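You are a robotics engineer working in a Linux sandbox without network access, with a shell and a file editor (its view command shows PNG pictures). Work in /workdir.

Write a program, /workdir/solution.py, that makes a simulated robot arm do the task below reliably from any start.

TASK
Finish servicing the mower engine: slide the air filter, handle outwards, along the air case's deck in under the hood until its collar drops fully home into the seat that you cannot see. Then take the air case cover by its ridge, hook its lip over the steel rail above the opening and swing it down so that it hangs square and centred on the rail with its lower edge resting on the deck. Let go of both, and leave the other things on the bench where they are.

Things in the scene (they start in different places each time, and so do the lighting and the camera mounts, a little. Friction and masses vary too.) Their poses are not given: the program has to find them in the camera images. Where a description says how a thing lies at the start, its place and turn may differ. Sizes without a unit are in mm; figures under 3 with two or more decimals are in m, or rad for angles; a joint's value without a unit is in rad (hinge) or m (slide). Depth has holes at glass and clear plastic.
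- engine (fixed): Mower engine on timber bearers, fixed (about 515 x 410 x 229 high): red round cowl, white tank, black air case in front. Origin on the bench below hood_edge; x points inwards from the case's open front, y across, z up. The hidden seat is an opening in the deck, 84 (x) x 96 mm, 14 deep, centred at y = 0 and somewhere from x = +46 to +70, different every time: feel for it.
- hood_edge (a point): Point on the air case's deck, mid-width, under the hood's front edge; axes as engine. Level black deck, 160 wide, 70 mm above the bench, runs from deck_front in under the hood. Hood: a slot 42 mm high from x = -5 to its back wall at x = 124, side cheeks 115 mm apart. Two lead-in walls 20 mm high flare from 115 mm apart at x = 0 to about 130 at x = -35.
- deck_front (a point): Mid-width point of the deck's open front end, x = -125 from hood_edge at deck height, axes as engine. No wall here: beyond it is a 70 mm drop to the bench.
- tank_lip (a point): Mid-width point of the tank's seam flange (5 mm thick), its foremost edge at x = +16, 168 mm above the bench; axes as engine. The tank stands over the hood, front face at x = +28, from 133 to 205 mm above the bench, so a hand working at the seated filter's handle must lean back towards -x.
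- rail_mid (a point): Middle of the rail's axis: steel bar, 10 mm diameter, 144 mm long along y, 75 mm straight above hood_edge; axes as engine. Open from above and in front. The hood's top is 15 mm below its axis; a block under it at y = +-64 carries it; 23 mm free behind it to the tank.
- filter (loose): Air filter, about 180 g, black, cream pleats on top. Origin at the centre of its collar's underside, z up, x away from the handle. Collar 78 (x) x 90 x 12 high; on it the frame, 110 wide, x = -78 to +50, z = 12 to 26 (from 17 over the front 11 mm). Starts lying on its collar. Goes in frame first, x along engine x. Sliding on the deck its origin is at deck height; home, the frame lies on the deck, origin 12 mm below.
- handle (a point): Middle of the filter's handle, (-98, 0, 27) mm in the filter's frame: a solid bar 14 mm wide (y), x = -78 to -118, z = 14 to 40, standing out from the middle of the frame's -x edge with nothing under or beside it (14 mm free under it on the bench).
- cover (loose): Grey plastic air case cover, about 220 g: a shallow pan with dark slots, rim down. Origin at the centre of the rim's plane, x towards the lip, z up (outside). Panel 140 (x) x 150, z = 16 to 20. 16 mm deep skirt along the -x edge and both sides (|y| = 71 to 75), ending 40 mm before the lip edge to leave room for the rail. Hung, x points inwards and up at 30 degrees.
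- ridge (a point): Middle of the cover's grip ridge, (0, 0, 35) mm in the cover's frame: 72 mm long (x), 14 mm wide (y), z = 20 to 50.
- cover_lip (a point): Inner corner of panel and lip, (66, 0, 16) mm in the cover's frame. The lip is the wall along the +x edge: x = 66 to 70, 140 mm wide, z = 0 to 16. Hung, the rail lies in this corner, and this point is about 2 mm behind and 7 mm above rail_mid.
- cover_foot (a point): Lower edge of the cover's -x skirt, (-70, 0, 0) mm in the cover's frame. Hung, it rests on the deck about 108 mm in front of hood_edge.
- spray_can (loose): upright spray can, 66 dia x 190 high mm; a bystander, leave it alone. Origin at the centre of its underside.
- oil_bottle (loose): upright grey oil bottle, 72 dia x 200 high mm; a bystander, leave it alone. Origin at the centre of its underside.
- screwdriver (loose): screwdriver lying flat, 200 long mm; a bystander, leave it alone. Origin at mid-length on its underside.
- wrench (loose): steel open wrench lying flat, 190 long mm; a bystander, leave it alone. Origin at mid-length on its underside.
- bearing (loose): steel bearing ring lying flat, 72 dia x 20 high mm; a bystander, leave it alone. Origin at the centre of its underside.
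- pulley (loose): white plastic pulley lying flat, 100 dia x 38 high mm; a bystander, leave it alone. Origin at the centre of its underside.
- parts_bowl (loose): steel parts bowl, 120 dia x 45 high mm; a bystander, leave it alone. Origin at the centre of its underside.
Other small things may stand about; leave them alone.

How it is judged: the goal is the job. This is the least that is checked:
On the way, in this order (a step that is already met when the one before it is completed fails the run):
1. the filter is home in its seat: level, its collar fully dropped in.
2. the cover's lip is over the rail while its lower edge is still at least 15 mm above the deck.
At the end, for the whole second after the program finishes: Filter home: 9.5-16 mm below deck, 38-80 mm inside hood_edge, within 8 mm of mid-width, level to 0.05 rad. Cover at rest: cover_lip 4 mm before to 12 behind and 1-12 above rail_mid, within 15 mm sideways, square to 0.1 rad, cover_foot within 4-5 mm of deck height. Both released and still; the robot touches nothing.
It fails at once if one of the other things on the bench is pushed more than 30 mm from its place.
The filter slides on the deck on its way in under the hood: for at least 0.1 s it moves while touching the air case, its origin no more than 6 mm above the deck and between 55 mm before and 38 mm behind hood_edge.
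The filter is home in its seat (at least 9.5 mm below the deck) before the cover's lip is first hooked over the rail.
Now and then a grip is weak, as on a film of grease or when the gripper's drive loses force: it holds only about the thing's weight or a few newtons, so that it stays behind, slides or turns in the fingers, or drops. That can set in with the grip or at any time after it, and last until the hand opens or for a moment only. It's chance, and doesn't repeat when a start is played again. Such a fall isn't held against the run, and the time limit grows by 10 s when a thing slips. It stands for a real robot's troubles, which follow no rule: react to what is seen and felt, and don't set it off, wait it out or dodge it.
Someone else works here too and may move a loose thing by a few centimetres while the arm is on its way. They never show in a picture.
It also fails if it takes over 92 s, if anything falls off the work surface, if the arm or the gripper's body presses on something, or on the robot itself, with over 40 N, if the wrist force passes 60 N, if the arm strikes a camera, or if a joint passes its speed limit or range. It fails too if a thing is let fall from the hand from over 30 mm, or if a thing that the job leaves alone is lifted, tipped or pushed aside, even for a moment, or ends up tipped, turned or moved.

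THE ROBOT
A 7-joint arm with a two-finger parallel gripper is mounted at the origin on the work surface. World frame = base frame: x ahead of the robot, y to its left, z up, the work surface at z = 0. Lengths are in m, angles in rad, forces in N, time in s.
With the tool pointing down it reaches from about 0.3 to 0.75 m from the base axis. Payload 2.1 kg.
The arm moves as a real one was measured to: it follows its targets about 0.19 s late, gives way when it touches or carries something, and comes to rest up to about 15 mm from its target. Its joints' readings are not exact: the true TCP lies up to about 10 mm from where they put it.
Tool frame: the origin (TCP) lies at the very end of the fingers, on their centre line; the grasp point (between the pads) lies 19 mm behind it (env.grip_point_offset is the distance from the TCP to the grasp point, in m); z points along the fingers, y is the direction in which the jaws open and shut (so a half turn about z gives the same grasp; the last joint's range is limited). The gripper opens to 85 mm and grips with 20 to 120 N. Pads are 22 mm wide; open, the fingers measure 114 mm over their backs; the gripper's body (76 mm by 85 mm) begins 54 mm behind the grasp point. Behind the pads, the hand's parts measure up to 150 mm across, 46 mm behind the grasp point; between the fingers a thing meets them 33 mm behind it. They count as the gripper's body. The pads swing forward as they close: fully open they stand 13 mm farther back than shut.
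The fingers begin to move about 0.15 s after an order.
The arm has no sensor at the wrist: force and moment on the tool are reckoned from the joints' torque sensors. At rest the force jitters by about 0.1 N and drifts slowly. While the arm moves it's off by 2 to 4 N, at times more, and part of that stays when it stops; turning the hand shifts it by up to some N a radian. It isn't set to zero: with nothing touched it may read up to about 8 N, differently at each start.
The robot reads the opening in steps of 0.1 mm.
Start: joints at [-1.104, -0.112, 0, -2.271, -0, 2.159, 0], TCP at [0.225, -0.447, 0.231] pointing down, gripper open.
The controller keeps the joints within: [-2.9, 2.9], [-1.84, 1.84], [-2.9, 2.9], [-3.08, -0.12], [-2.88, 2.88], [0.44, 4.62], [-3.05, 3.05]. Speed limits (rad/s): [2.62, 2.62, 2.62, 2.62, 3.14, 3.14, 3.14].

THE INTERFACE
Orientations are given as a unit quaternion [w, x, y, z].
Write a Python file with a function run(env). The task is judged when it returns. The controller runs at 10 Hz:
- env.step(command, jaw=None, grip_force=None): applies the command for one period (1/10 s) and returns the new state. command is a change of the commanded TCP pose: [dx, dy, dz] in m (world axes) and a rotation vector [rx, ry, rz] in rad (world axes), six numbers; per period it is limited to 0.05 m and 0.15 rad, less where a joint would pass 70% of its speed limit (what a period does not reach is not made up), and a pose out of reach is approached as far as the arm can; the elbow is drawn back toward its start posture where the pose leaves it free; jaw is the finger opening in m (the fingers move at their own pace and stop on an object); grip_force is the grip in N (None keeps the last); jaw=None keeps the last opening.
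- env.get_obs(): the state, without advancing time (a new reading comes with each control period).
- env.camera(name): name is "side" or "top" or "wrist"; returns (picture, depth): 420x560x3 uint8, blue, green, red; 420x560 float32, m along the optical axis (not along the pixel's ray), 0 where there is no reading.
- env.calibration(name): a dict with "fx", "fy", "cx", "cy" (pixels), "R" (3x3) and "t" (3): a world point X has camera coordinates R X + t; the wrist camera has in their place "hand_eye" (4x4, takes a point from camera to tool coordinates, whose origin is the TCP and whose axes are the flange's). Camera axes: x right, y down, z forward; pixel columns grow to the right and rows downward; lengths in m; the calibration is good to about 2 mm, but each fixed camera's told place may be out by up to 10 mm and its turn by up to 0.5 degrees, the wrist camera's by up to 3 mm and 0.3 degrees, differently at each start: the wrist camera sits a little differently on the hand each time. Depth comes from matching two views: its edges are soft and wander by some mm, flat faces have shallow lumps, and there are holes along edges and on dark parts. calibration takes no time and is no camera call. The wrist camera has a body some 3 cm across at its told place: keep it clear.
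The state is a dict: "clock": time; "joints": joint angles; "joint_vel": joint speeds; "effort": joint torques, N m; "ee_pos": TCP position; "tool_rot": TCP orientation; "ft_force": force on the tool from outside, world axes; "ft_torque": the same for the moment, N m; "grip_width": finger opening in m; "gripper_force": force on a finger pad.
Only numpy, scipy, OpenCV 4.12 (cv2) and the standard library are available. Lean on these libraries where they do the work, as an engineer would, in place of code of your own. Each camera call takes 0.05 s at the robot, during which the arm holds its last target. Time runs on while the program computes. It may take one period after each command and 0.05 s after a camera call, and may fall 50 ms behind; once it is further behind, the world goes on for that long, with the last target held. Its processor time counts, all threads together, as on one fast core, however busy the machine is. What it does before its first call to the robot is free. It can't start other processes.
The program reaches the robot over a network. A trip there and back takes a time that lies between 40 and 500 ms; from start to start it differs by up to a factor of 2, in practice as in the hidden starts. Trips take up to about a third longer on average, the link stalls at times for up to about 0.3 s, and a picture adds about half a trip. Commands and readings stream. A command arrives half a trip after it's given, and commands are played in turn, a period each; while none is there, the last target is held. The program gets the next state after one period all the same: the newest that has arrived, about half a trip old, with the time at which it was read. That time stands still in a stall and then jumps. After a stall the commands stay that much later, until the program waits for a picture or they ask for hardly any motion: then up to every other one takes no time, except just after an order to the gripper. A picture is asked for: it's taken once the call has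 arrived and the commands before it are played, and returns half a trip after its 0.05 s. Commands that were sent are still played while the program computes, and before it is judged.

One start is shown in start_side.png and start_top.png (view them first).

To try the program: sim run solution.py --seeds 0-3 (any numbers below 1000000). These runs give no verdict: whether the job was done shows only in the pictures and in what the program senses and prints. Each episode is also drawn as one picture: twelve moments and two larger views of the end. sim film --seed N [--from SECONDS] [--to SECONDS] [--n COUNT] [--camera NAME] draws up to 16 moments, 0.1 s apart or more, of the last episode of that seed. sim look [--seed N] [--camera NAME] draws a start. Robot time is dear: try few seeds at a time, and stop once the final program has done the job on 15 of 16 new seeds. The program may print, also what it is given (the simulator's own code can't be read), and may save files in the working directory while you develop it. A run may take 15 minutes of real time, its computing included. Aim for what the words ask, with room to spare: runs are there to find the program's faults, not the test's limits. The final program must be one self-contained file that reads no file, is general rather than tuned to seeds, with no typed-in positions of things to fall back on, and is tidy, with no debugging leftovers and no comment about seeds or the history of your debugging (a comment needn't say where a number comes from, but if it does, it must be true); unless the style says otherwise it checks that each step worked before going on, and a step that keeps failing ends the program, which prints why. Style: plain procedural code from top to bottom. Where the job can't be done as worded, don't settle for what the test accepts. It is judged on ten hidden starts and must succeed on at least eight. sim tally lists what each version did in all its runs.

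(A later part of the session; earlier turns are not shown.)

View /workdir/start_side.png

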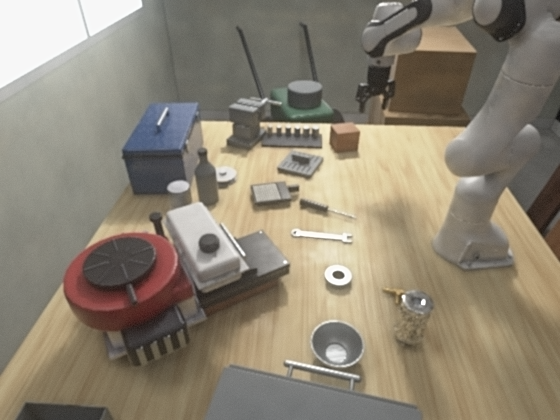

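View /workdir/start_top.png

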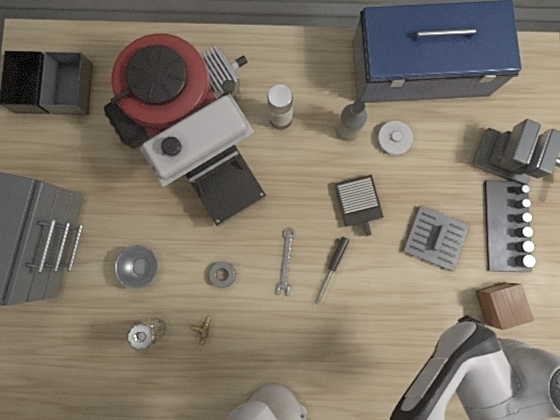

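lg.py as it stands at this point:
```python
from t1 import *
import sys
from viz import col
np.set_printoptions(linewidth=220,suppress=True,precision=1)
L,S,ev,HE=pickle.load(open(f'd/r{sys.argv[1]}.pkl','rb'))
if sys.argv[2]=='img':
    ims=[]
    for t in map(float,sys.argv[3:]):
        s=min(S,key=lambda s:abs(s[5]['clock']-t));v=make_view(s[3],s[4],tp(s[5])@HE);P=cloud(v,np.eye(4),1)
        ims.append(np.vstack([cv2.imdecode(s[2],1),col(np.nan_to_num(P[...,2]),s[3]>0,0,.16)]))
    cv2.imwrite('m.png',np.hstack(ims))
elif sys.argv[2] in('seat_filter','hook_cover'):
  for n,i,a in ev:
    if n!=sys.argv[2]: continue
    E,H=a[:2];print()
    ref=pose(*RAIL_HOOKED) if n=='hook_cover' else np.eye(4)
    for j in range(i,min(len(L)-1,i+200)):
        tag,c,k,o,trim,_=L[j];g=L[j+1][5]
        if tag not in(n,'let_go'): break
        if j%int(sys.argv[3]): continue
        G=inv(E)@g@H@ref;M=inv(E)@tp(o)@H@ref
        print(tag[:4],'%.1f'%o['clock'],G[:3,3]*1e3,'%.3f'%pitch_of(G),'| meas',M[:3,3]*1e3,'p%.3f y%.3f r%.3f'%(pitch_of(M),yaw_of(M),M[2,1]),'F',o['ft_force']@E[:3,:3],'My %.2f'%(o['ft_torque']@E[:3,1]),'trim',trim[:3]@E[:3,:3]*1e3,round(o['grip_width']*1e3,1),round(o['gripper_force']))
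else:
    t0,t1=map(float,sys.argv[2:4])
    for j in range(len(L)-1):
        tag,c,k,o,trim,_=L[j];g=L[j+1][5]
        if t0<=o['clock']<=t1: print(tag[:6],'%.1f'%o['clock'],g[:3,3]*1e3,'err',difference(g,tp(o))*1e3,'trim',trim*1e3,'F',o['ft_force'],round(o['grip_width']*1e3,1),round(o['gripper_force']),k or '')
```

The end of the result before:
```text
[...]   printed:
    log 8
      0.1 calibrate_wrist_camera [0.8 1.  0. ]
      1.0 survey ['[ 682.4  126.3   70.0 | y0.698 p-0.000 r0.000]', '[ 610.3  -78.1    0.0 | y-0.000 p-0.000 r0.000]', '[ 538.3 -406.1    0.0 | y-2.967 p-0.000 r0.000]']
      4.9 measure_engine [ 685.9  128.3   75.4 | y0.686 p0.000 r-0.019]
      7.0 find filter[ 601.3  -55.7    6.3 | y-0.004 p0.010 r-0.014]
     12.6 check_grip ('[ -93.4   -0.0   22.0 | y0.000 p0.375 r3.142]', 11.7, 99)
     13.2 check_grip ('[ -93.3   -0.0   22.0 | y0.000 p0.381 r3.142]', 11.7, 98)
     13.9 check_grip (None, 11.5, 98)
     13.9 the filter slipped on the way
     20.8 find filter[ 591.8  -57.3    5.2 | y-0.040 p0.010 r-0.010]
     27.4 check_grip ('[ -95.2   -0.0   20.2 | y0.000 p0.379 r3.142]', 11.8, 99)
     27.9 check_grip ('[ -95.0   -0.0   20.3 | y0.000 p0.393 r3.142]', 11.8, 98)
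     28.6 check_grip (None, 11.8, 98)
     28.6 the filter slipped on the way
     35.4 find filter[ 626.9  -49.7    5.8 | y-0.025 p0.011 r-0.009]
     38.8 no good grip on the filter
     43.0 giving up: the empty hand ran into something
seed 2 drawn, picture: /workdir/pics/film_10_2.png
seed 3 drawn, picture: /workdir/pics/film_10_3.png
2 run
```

View /workdir/pics/film_10_2.png

View /workdir/pics/film_10_3.png

```bash
cd /workdir; python3 lg.py 8 img 7 13.2 13.9 35.4; python3 lg.py 8 12 15 | cut -c1-170; python3 lg.py 8 35 43 | cut -c1-170; python3 -c "
import pickle
L,S,ev,HE=pickle.load(open('d/r8.pkl','rb'))
for s in S: print(round(s[5]['clock'],1),s[0],s[5]['joints'].round(2))"
```

View /workdir/m.png

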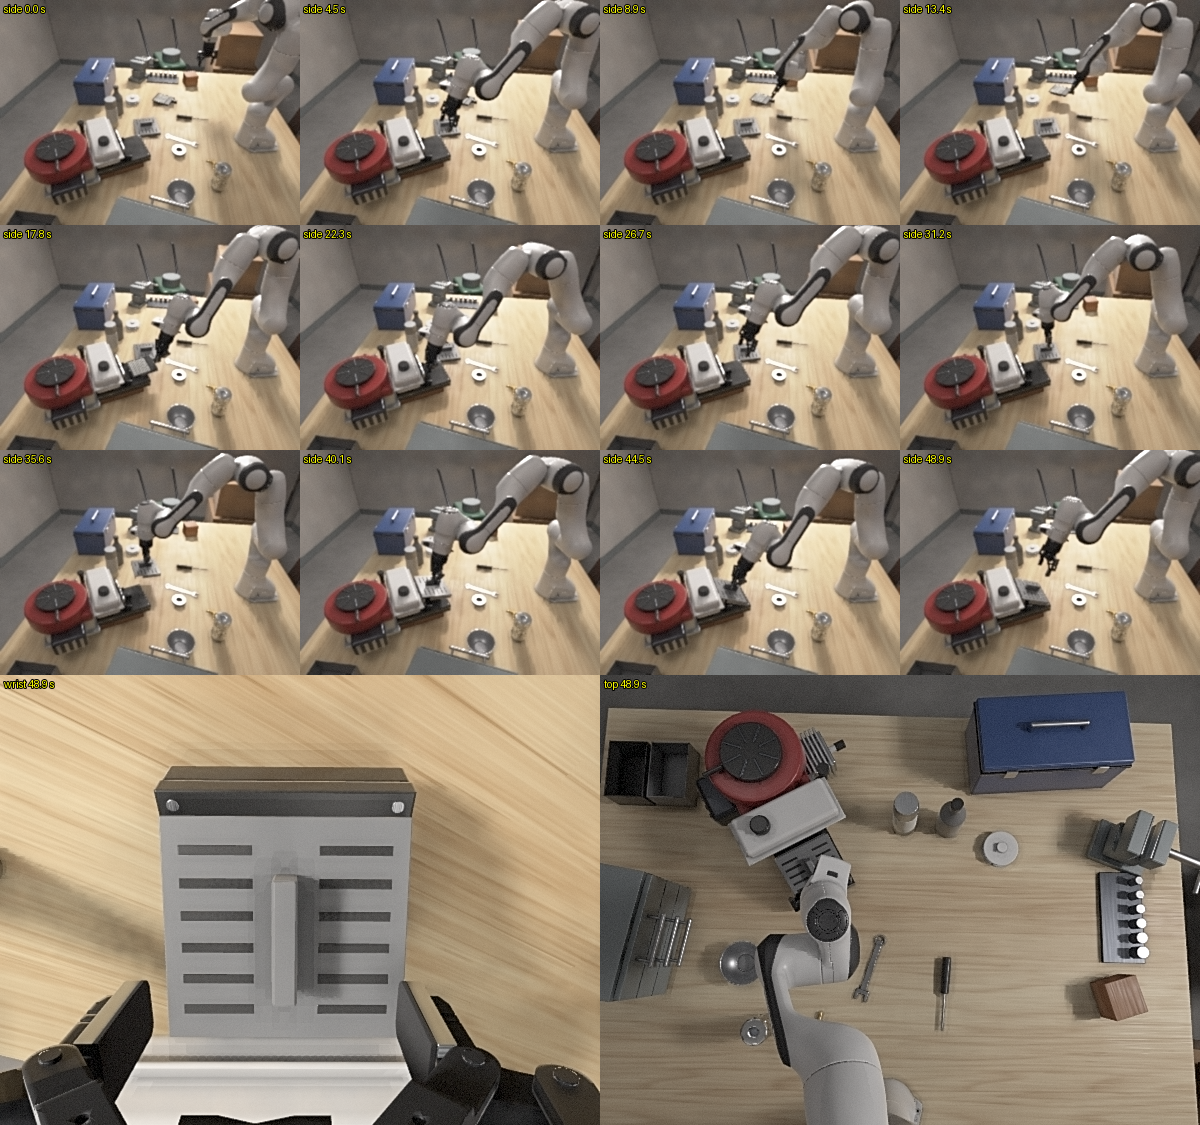

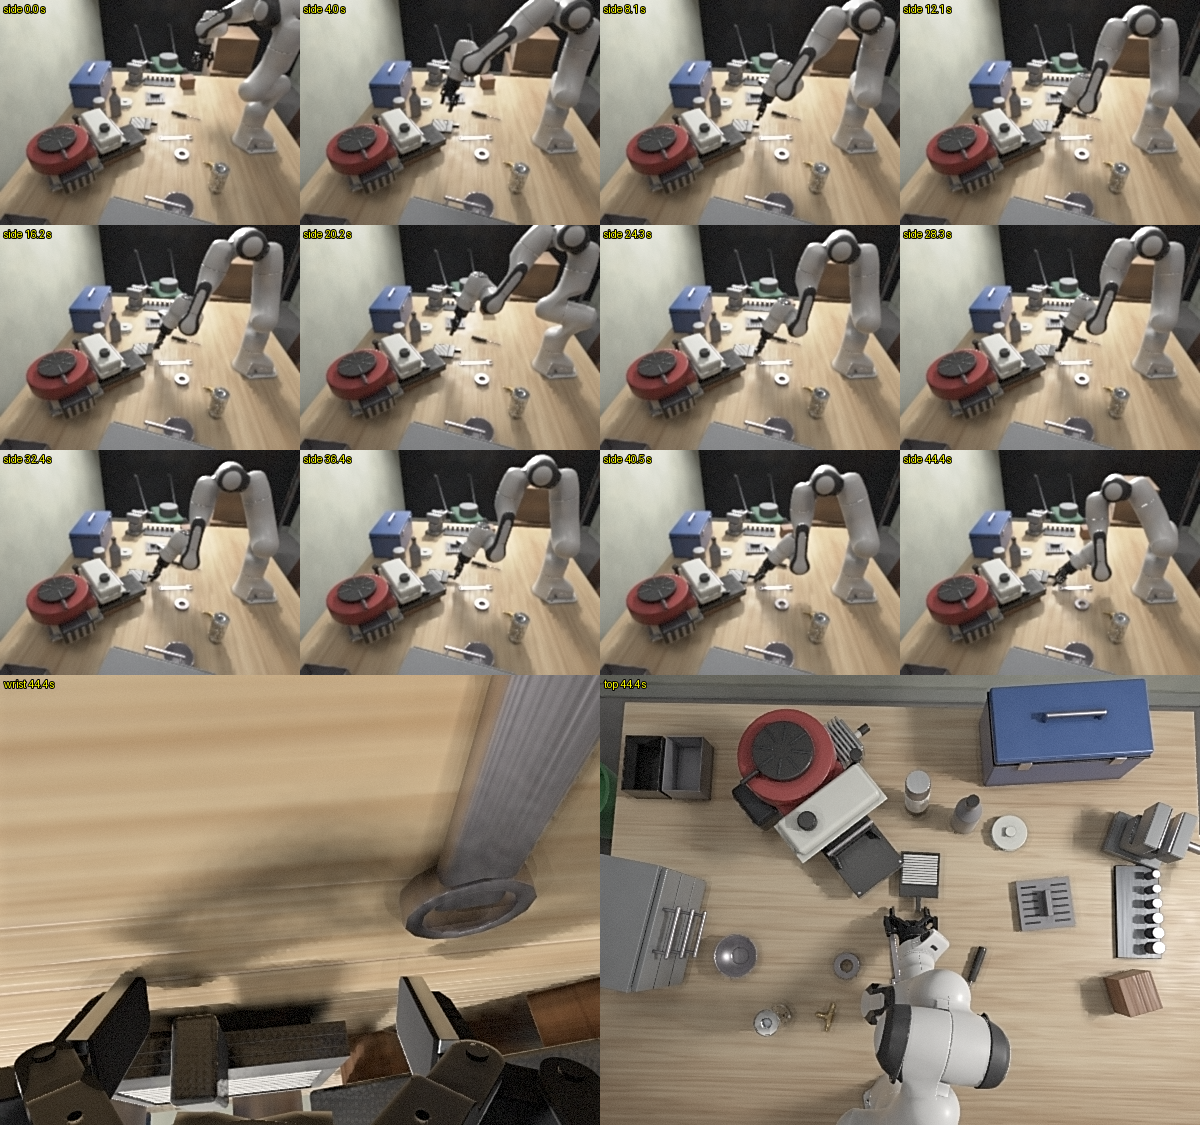

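```text
take 12.0 [506.6 -51.1  27. ] err [-1.6  0.1 -0.1  0.2  0.8  0.8] trim [  6.1   1.3  -0.3  -0.1 -14.3  -7.3] F [-1.   0.6 -1. ] 36.7 0 {'jaw': 0.0}
take 12.1 [506.6 -51.1  27. ] err [-1.7  0.2 -0.   0.3  0.9  0.8] trim [  6.1   1.3  -0.3  -0.1 -14.3  -7.3] F [-0.8  0.7 -1. ] 21.7 0 {'jaw': 0.0}
take 12.2 [506.6 -51.1  27. ] err [-2.1 -0.  -0.3  0.4  2.1  0.8] trim [  6.1   1.3  -0.3  -0.1 -14.3  -7.3] F [-1.8  0.9  0.9] 11.7 99 {'jaw': 0.0}
take 12.3 [506.6 -51.1  27. ] err [-2.2 -0.  -0.3  0.3  2.4  1.3] trim [  6.1   1.3  -0.3  -0.1 -14.3  -7.3] F [-1.8  0.5  0. ] 11.7 99 {'jaw': 0.0}
take 12.4 [506.6 -51.1  27. ] err [-2.3 -0.  -0.3  0.3  2.5  1.4] trim [  6.1   1.3  -0.3  -0.1 -14.3  -7.3] F [-1.8  0.3  0.6] 11.7 99 {'jaw': 0.0}
carry 12.7 [506.9 -51.   30.9] err [-2.1 -0.   3.7  0.3  2.2  1.3] trim [  6.1   1.3  -0.3  -0.1 -14.3  -7.3] F [-1.9  0.6  0.2] 11.7 99 
carry 12.8 [507.8 -51.   39.6] err [-1.3 -0.1 12.4  0.   1.3  1. ] trim [  6.1   1.3  -0.3  -0.1 -14.3  -7.3] F [-2.1  0.5  0.4] 11.7 99 
carry 12.9 [508.6 -51.   48.3] err [-0.6 -0.1 20.9 -0.5  0.8  1.1] trim [  6.1   1.3  -0.3  -0.1 -14.3  -7.3] F [-2.   0.5 -1.4] 11.7 99 
carry 13.0 [509.  -51.   52.2] err [-1.  -0.5 23.7 -1.   2.7  1. ] trim [  6.1   1.3  -0.3  -0.1 -14.3  -7.3] F [-0.5  0.4 -4.8] 11.7 98 
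carry 13.2 [509.  -51.   57.2] err [-1.1 -1.9 22.8 -3.6 -4.2  1.5] trim [  6.1   1.3  -0.3  -0.1 -14.3  -7.3] F [ 0.9 -0.8 -7.1] 11.7 98 
carry 13.3 [509.1 -51.1  69.8] err [-0.6 -2.2 35.1 -3.  -4.5  1.7] trim [  6.1   1.3  -0.3  -0.1 -14.3  -7.3] F [ 0.7 -0.5 -7.9] 11.7 98 
carry 13.4 [509.2 -51.1  86.1] err [ 0.1 -2.4 50.1 -2.7 -5.9  1.6] trim [  6.1   1.3  -0.3  -0.1 -14.3  -7.3] F [ 0.7 -0.3 -9. ] 11.7 98 
carry 13.5 [509.4 -51.1 102.5] err [  1.7  -3.2  63.3  -6.7 -13.3   2. ] trim [  6.1   1.3  -0.3  -0.1 -14.3  -7.3] F [  2.2   0.1 -12.6] 11.7 98 
carry 13.7 [509.5 -51.2 115. ] err [  3.2  -5.   67.8 -17.8 -24.8   2.4] trim [  6.1   1.3  -0.3  -0.1 -14.3  -7.3] F [  1.1   0.7 -10.9] 11.5 98 
carry 13.8 [509.5 -51.2 120. ] err [  2.8  -5.   58.9 -26.7 -29.2   9.2] trim [  6.1   1.3  -0.3  -0.1 -14.3  -7.3] F [ -3.3  -0.3 -10.3] 11.5 98 
put_do 14.0 [509.  -51.1 120. ] err [  2.6   0.8  28.  -23.3 -36.3  16.5] trim [  6.1   1.3  -0.3  -0.1 -14.3  -7.3] F [-4.8 -2.4 -4.4] 11.5 98 
put_do 14.1 [508.  -51.1 120. ] err [ -0.2   3.9  18.3 -18.3 -31.   20.4] trim [  6.1   1.3  -0.3  -0.1 -14.3  -7.3] F [-4.2 -1.3 -4.6] 11.5 98 
put_do 14.2 [507.4 -51.  120. ] err [ -1.2   5.1  14.1 -15.7 -28.9  21.3] trim [  6.1   1.3  -0.3  -0.1 -14.3  -7.3] F [-1.1 -0.8 -3.8] 11.5 98 
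put_do 14.3 [507.4 -51.  120. ] err [ -0.7   4.3  13.5 -16.3 -27.9  22. ] trim [  6.1   1.3  -0.3  -0.1 -14.3  -7.3] F [-2.  -2.5 -4.1] 11.5 98 {'grip_force': 20.0}
put_do 14.4 [507.4 -51.  119.2] err [ -0.1   3.9  12.5 -16.  -25.   23. ] trim [  6.    1.2  -0.3  -0.1 -14.2  -7.2] F [-1.5 -2.9 -3.5] 11.5 98 
put_do 14.5 [507.4 -51.  116.8] err [  0.1   3.7  10.2 -15.4 -23.6  23.2] trim [  5.9   1.2  -0.3  -0.1 -13.8  -7. ] F [-1.5 -2.4 -3.6] 11.5 98 
put_do 14.6 [507.4 -51.  113.1] err [  0.1   3.7   6.5 -14.6 -22.7  23.1] trim [  5.6   1.2  -0.2  -0.1 -13.2  -6.7] F [-2.  -2.1 -3.5] 11.5 98 
put_do 14.7 [507.4 -51.  108.2] err [  0.3   3.6   1.8 -13.6 -21.4  22.8] trim [  5.3   1.1  -0.2  -0.1 -12.5  -6.4] F [-2.  -1.6 -3.8] 11.5 98 
put_do 14.8 [507.4 -51.  102.3] err [  0.8   3.4  -3.7 -11.7 -18.8  22.1] trim [  4.9   1.   -0.2  -0.1 -11.6  -5.9] F [-2.1 -1.9 -3.4] 11.5 98 
put_do 14.9 [507.4 -51.   95.7] err [  1.1   3.2  -9.5 -10.2 -16.   21.8] trim [  4.5   0.9  -0.2  -0.1 -10.6  -5.4] F [-1.8 -1.7 -1.5] 11.5 98 
put_do 14.9 [507.4 -51.   88.5] err [  1.4   3.  -15.5  -9.4 -14.3  21.7] trim [ 4.   0.8 -0.2 -0.1 -9.5 -4.8] F [-2.1 -1.6 -1.2] 11.5 98 
put_do 14.9 [507.4 -51.   80.9] err [  1.4   3.  -23.1  -9.4 -14.3  21.7] trim [ 3.5  0.7 -0.2 -0.1 -8.3 -4.2] F [-2.1 -1.6 -1.2] 11.5 98 
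find 35.0 [551.9 -45.4 176.3] err [  6.4  -8.4  56.  -44.8  55.5   1.7] trim [0. 0. 0. 0. 0. 0.] F [ 0.2 -0.6 -0.7] 84.9 0 
find 35.1 [551.9 -45.4 176.3] err [  6.3  -8.4  56.4 -45.8  54.4   1.5] trim [0. 0. 0. 0. 0. 0.] F [ 0.4 -0.3  0.2] 84.9 0 
take 35.5 [551.1 -45.4 173.4] err [  5.2  -8.9  53.8 -45.6  52.8   0.7] trim [0. 0. 0. 0. 0. 0.] F [-0.5 -0.1  0.7] 84.9 0 
take 35.6 [548.9 -45.5 165.7] err [  3.1  -8.7  46.3 -45.   51.6   0.9] trim [0. 0. 0. 0. 0. 0.] F [ 0.4 -0.2  1.2] 84.9 0 
take 35.7 [545.7 -45.7 154.3] err [  0.8  -7.3  37.  -43.5  46.4   2.6] trim [0. 0. 0. 0. 0. 0.] F [ 0.8 -0.7  1.9] 84.9 0 
take 35.8 [541.8 -45.8 140.5] err [ -0.9  -4.2  27.7 -32.9  39.6  -2.8] trim [0. 0. 0. 0. 0. 0.] F [2.  0.2 1.2] 84.9 0 
take 35.9 [537.5 -46.  125.5] err [ -2.3  -1.3  19.6 -21.9  38.8  -4.4] trim [0. 0. 0. 0. 0. 0.] F [1.4 0.1 0.7] 84.9 0 
take 36.0 [533.3 -46.1 110.4] err [ -3.   -0.4  14.  -18.2  38.9  -4.3] trim [0. 0. 0. 0. 0. 0.] F [0.5 0.6 1.4] 84.9 0 
take 36.1 [529.4 -46.3  96.6] err [ -2.1  -0.6  14.1 -20.2  38.3  -3.5] trim [0. 0. 0. 0. 0. 0.] F [ 1.2 -0.1  1.6] 84.9 0 
take 36.2 [526.1 -46.4  85.2] err [ -0.8  -1.4  17.1 -23.8  37.2  -2.7] trim [0. 0. 0. 0. 0. 0.] F [-0.7  0.3  0.2] 84.9 0 
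take 36.3 [524.  -46.5  77.5] err [  1.7  -3.6  24.1 -25.1  35.7  -8.5] trim [0. 0. 0. 0. 0. 0.] F [ 0.2 -0.1  0.3] 84.9 0 
take 36.4 [523.2 -46.5  74.7] err [  4.8  -6.   34.4 -29.7  34.4  -5.5] trim [0. 0. 0. 0. 0. 0.] F [-0.3  2.2  0.3] 84.9 0 
take 36.5 [523.2 -46.5  74.7] err [  7.4  -7.9  44.8 -33.7  33.6  -0.6] trim [0. 0. 0. 0. 0. 0.] F [-0.6  0.9  0.4] 84.9 0 
take 36.6 [523.2 -46.5  74.7] err [  8.8  -8.6  51.5 -35.   33.1   1.1] trim [0. 0. 0. 0. 0. 0.] F [ 1.4 -0.1 -0.7] 84.9 0 
take 36.7 [523.2 -46.5  74.7] err [  9.4  -8.3  54.4 -35.1  33.2   2. ] trim [0. 0. 0. 0. 0. 0.] F [0.3 0.2 1.3] 84.9 0 
take 36.8 [523.2 -46.5  74.7] err [  9.1  -7.2  54.6 -33.7  34.5   2.7] trim [0. 0. 0. 0. 0. 0.] F [ 0.6 -0.1  0.9] 84.9 0 
take 36.9 [523.2 -46.5  74.7] err [  8.7  -6.   54.3 -31.9  35.8   3.3] trim [0. 0. 0. 0. 0. 0.] F [-0.2 -0.1  0.1] 84.9 0 
take 37.0 [523.2 -46.5  74.7] err [  8.5  -5.   54.2 -30.3  36.3   3.8] trim [0. 0. 0. 0. 0. 0.] F [0.1 0.4 0.3] 84.9 0 
take 37.0 [523.2 -46.5  74.7] err [  8.5  -5.   54.2 -30.3  36.3   3.8] trim [0. 0. 0. 0. 0. 0.] F [0.1 0.4 0.3] 84.9 0 
take 37.2 [523.2 -46.5  74.7] err [  8.   -4.5  54.1 -28.4  37.    3.8] trim [0. 0. 0. 0. 0. 0.] F [1.3 0.8 0.4] 84.9 0 
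take 37.3 [523.2 -46.5  74.7] err [  7.8  -5.   54.  -28.5  37.2   3.3] trim [0. 0. 0. 0. 0. 0.] F [0.7 0.8 1. ] 84.9 0 
take 37.6 [523.2 -46.5  74.7] err [  7.   -6.4  53.7 -28.   38.3   2.4] trim [0. 0. 0. 0. 0. 0.] F [1.6 0.5 0.3] 84.9 0 {'jaw': 0.045, 'grip_force': 100.0}
take 37.7 [523.4 -46.4  73.4] err [  7.1  -6.5  52.4 -27.8  38.3   2.2] trim [0. 0. 0. 0. 0. 0.] F [ 0.8 -0.2  0.1] 84.9 0 
take 37.8 [524.  -46.3  69.9] err [  7.6  -6.4  48.8 -27.2  38.2   2.3] trim [0. 0. 0. 0. 0. 0.] F [ 0.6 -0.3  0.3] 73.9 0 
take 37.9 [525.  -46.   64.7] err [  8.5  -5.9  43.7 -25.9  37.6   2.7] trim [0. 0. 0. 0. 0. 0.] F [0.2 0.3 0.2] 59.8 0 
take 38.0 [526.2 -45.7  58.4] err [  9.8  -5.6  38.5 -24.8  36.7   3.1] trim [0. 0. 0. 0. 0. 0.] F [-0.3  0.5  1.1] 45.8 0 
take 38.1 [527.4 -45.4  51.5] err [ 11.8  -5.3  34.6 -24.7  36.1   3.5] trim [0. 0. 0. 0. 0. 0.] F [ 0.7 -0.4  0.8] 45.0 0 
take 38.2 [528.7 -45.   44.6] err [ 14.4  -5.1  32.6 -25.4  35.1   3.8] trim [0. 0. 0. 0. 0. 0.] F [ 0.7 -1.3  1. ] 45.0 0 
take 38.3 [529.8 -44.7  38.3] err [ 16.6  -4.9  32.4 -26.4  33.8   4.1] trim [0. 0. 0. 0. 0. 0.] F [ 1.  -0.1  0.1] 45.0 0 
take 38.4 [530.8 -44.4  33.1] err [ 17.3  -4.7  28.6 -27.5  43.2   6. ] trim [0. 0. 0. 0. 0. 0.] F [-8.1  0.4 13.8] 45.0 7 
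take 38.5 [528.1 -43.7  28.7] err [ 14.5  -3.9  24.3 -23.4  39.9   5.8] trim [0. 0. 0. 0. 0. 0.] F [-12.8   0.8  20.1] 45.0 10 
take 38.6 [522.1 -42.1  18.8] err [  8.5  -2.4  14.5 -14.2  29.9   4.8] trim [0. 0. 0. 0. 0. 0.] F [-13.    0.7  22.7] 45.0 11 
take 38.7 [516.2 -40.5   9. ] err [ 2.7 -1.   4.7 -6.3 26.7  3.6] trim [0. 0. 0. 0. 0. 0.] F [-12.8  -0.2  23.7] 45.0 12 
take 38.8 [513.5 -39.7   4.6] err [ 0.2 -0.4  0.2 -5.4 44.6  4. ] trim [0. 0. 0. 0. 0. 0.] F [-13.8  -0.2  29.6] 45.0 14 
let_go 38.9 [513.4 -39.6   4.5] err [ 0.5 -0.6 -0.  -8.5 66.2  2.8] trim [0. 0. 0. 0. 0. 0.] F [-15.3   1.7  33.7] 45.0 17 
let_go 39.0 [513.3 -39.4   4.4] err [ 0.5 -0.6 -0.4 -9.5 73.2  0.1] trim [0. 0. 0. 0. 0. 0.] F [-14.4   1.1  36.1] 45.0 17 
let_go 39.1 [513.3 -39.3   4.3] err [  0.5  -0.6  -0.7 -10.6  82.1  -0.9] trim [0. 0. 0. 0. 0. 0.] F [-13.1   1.3  35. ] 45.0 17 
let_go 39.2 [513.3 -39.3   4.3] err [  0.6  -0.7  -1.  -12.6  99.5  -0.1] trim [0. 0. 0. 0. 0. 0.] F [-14.2   0.9  34.7] 45.0 17 {'jaw': 0.045}
let_go 39.3 [513.3 -39.3   4.3] err [  0.6  -0.8  -1.1 -14.3 117.3   0.4] trim [0. 0. 0. 0. 0. 0.] F [-13.5   2.1  36. ] 45.0 17 {'jaw': 0.045}
let_go 39.4 [513.3 -39.3   4.3] err [  0.7  -0.9  -1.2 -14.9 126.1   0.4] trim [0. 0. 0. 0. 0. 0.] F [-14.    2.   35.8] 45.0 17 {'jaw': 0.045}
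let_go 39.5 [513.3 -39.3   4.3] err [  0.7  -0.9  -1.3 -14.9 129.    0.4] trim [0. 0. 0. 0. 0. 0.] F [-14.2   2.2  35.6] 45.0 17 {'jaw': 0.045}
let_go 39.6 [513.3 -39.3   4.3] err [  0.6  -0.9  -1.3 -14.7 129.4   0.5] trim [0. 0. 0. 0. 0. 0.] F [-14.1   1.9  35.7] 45.0 17 {'jaw': 0.045}
let_go 39.7 [512.  -39.3   6.8] err [ -0.7  -0.9   1.2 -14.6 129.5   0.6] trim [0. 0. 0. 0. 0. 0.] F [-14.2   1.9  35.7] 45.0 17 
let_go 39.8 [508.6 -39.4  13.1] err [ -4.   -1.1   7.5 -14.4 129.6   0.6] trim [0. 0. 0. 0. 0. 0.] F [-13.8   1.9  35.1] 45.0 17 
let_go 39.9 [504.1 -39.6  21.8] err [ -8.5  -1.2  16.1 -14.6 129.8   0.4] trim [0. 0. 0. 0. 0. 0.] F [-12.5   1.5  33.5] 45.0 16 
let_go 40.0 [499.2 -39.7  31.2] err [-13.3  -1.4  25.3 -15.3 130.2   0.1] trim [0. 0. 0. 0. 0. 0.] F [-8.6  1.1 28.9] 45.0 14 
let_go 40.1 [494.6 -39.9  39.8] err [-17.8  -1.5  33.6 -16.6 130.8   0.4] trim [0. 0. 0. 0. 0. 0.] F [-3.2  0.8 20.7] 45.0 10 
let_go 40.2 [496.5 -39.7  36.3] err [-15.9  -1.4  29.8 -16.6 117.4   1.2] trim [0. 0. 0. 0. 0. 0.] F [ 1.8  0.1 13.2] 45.0 6 
let_go 40.3 [500.9 -39.3  28. ] err [-11.4  -1.   21.3 -14.2  83.5   1.8] trim [0. 0. 0. 0. 0. 0.] F [ 4.  -0.4  9. ] 45.0 4 
let_go 40.4 [506.2 -38.9  18. ] err [-6.1 -0.5 11.3 -9.7 45.4  1. ] trim [0. 0. 0. 0. 0. 0.] F [ 3.5 -0.6 10. ] 45.0 5 
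let_go 40.5 [510.6 -38.5   9.7] err [-1.9 -0.2  3.1 -6.5 25.7  0.4] trim [0. 0. 0. 0. 0. 0.] F [-3.1 -1.  16.5] 45.0 8 
let_go 40.6 [512.4 -38.3   6.2] err [ 0.1 -0.2 -0.5 -7.1 44.6  0.5] trim [0. 0. 0. 0. 0. 0.] F [-8.4  0.3 24. ] 45.0 12 
let_go 40.7 [512.4 -38.3   6.2] err [ 0.3 -0.4 -0.7 -9.2 84.5  0.7] trim [0. 0. 0. 0. 0. 0.] F [-13.5   2.   30.2] 45.0 15 {'jaw': 0.085}
find 40.8 [512.4 -38.3  11.1] err [  0.5  -0.5   3.9 -10.4 116.2   0.5] trim [0. 0. 0. 0. 0. 0.] F [-13.8   2.   33.7] 45.0 16 
find 40.9 [512.4 -38.3  24. ] err [ -0.3  -5.1  17.4 -15.8 130.1  -5.8] trim [0. 0. 0. 0. 0. 0.] F [-7.2  4.2 26.9] 54.6 13 
find 41.0 [512.4 -38.3  42.2] err [ -2.5 -12.8  37.1 -24.1 131.9 -16. ] trim [0. 0. 0. 0. 0. 0.] F [-0.2  4.1 15.1] 70.1 7 
find 41.1 [512.7 -37.   38.3] err [ -3.7 -15.5  34.6 -25.7 115.3 -19.9] trim [0. 0. 0. 0. 0. 0.] F [ 1.3  6.5 11.2] 78.0 5 
find 41.2 [513.3 -33.8  29.1] err [ -4.6 -15.8  27.  -22.2  68.6 -22.6] trim [0. 0. 0. 0. 0. 0.] F [-0.4  4.2  7.1] 84.9 4 
find 41.3 [514.  -30.   18.1] err [ -3.8 -12.   16.1 -16.   27.7 -17.5] trim [0. 0. 0. 0. 0. 0.] F [0.7 3.8 8.2] 84.9 5 
find 41.4 [514.6 -26.9   8.9] err [ -3.2  -9.    6.7 -12.    4.9 -11.9] trim [0. 0. 0. 0. 0. 0.] F [2.1 2.6 7.8] 84.9 4 
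find 41.5 [514.9 -25.5   5.1] err [ -3.   -7.8   2.5 -11.   24.   -9.3] trim [0. 0. 0. 0. 0. 0.] F [-3.1  3.4 14.9] 85.1 8 
find 41.6 [516.3 -26.3  10.9] err [ -1.4  -8.8   8.  -12.6  85.4 -10.3] trim [0. 0. 0. 0. 0. 0.] F [-6.   3.9 24. ] 85.1 11 
find 41.7 [520.1 -28.3  26.7] err [  2.5 -10.9  23.4 -17.5 155.4 -12.6] trim [0. 0. 0. 0. 0. 0.] F [-7.6  2.6 26.7] 85.1 13 
find 41.8 [525.7 -31.2  49.5] err [  7.9 -13.9  45.8 -26.7 214.5 -15. ] trim [0. 0. 0. 0. 0. 0.] F [-10.4   2.6  24.1] 85.1 12 
find 41.9 [532.2 -34.7  76.5] err [ 14.3 -17.3  72.9 -39.1 257.5 -18. ] trim [0. 0. 0. 0. 0. 0.] F [-13.3   2.4  24.5] 85.1 12 
find 42.0 [539.2 -38.4 104.9] err [ 21.1 -20.9 101.8 -49.  257.9 -27.4] trim [0. 0. 0. 0. 0. 0.] F [-12.4   2.6  13.6] 85.1 8 
find 42.1 [545.7 -41.8 132. ] err [ 24.6 -22.6 127.6 -60.4 245.2 -28.2] trim [0. 0. 0. 0. 0. 0.] F [-1.2  0.5 -1.2] 84.9 0 
find 42.2 [551.3 -44.8 154.7] err [ 12.9 -20.3 131.  -68.4 223.4 -20.2] trim [0. 0. 0. 0. 0. 0.] F [ 0.1  0.  -3.6] 84.9 0 
find 42.3 [550.7 -43.9 149.1] err [ -2.  -20.4  99.1 -71.7 167.5 -19.9] trim [0. 0. 0. 0. 0. 0.] F [ 1.8  0.5 -1.6] 84.9 0 
find 42.4 [549.2 -41.6 134.3] err [-10.1 -15.4  54.8 -53.8  94.1 -16.1] trim [0. 0. 0. 0. 0. 0.] F [1.7 1.2 0.9] 84.9 0 
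find 42.5 [547.2 -38.3 113.3] err [-11.2  -2.4  18.9 -18.4  50.1  -5.2] trim [0. 0. 0. 0. 0. 0.] F [2.1 1.3 3.8] 84.9 0 
find 42.6 [544.8 -34.6  89.2] err [-6.8  3.6 -0.9 -3.6  7.4  3.8] trim [0. 0. 0. 0. 0. 0.] F [0.6 0.3 2.2] 84.9 0 
find 42.7 [542.5 -30.9  65.2] err [ -2.7   2.9 -12.1  -5.6 -18.7   8.4] trim [0. 0. 0. 0. 0. 0.] F [1.8 0.1 2.7] 84.9 0 
find 42.8 [540.4 -27.6  44.2] err [  1.7  -1.9 -11.2 -16.3 -23.7   5.5] trim [0. 0. 0. 0. 0. 0.] F [-0.2  0.2 -0.6] 84.9 0 
find 42.9 [538.9 -25.3  29.3] err [  4.6  -4.7  -6.2 -23.6 -22.6   2.2] trim [0. 0. 0. 0. 0. 0.] F [0.2 1.6 1.4] 84.9 0 
0.1 calibrate_wrist_camera [-1.1  -0.11 -0.   -2.27 -0.    2.16  0.  ]
0.2 survey [-1.1  -0.11 -0.   -2.27 -0.    2.16 -0.  ]
4.9 measure_engine [-0.16  0.07  0.2  -2.3   0.43  2.62 -1.  ]
6.9 find [-0.19 -0.05  0.05 -2.52  0.21  2.82 -0.34]
8.8 take [-0.22  0.1   0.2  -2.69  0.49  3.18 -0.51]
12.6 take [-0.3   0.29  0.21 -2.66  0.14  3.34 -0.25]
13.2 carry [-0.3   0.27  0.21 -2.66  0.11  3.32 -0.22]
13.9 carry [-0.52  0.1   0.43 -2.66  0.2   3.09 -0.27]
20.7 find [-1.96  0.17  1.78 -2.59 -0.44  2.92  0.21]
22.9 take [-0.61  0.15  0.36 -2.66 -0.67  3.2   0.46]
27.4 take [-0.16  0.28  0.01 -2.7  -0.19  3.37  0.07]
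27.9 carry [-0.2   0.24  0.05 -2.7  -0.19  3.34  0.07]
28.6 carry [-0.85  0.12  0.73 -2.73  0.01  3.19 -0.09]
35.3 find [-1.12  0.13  0.99 -2.6  -0.2   3.1   0.07]
37.5 take [-0.17  0.33 -0.   -2.65 -0.29  3.41  0.16]
```

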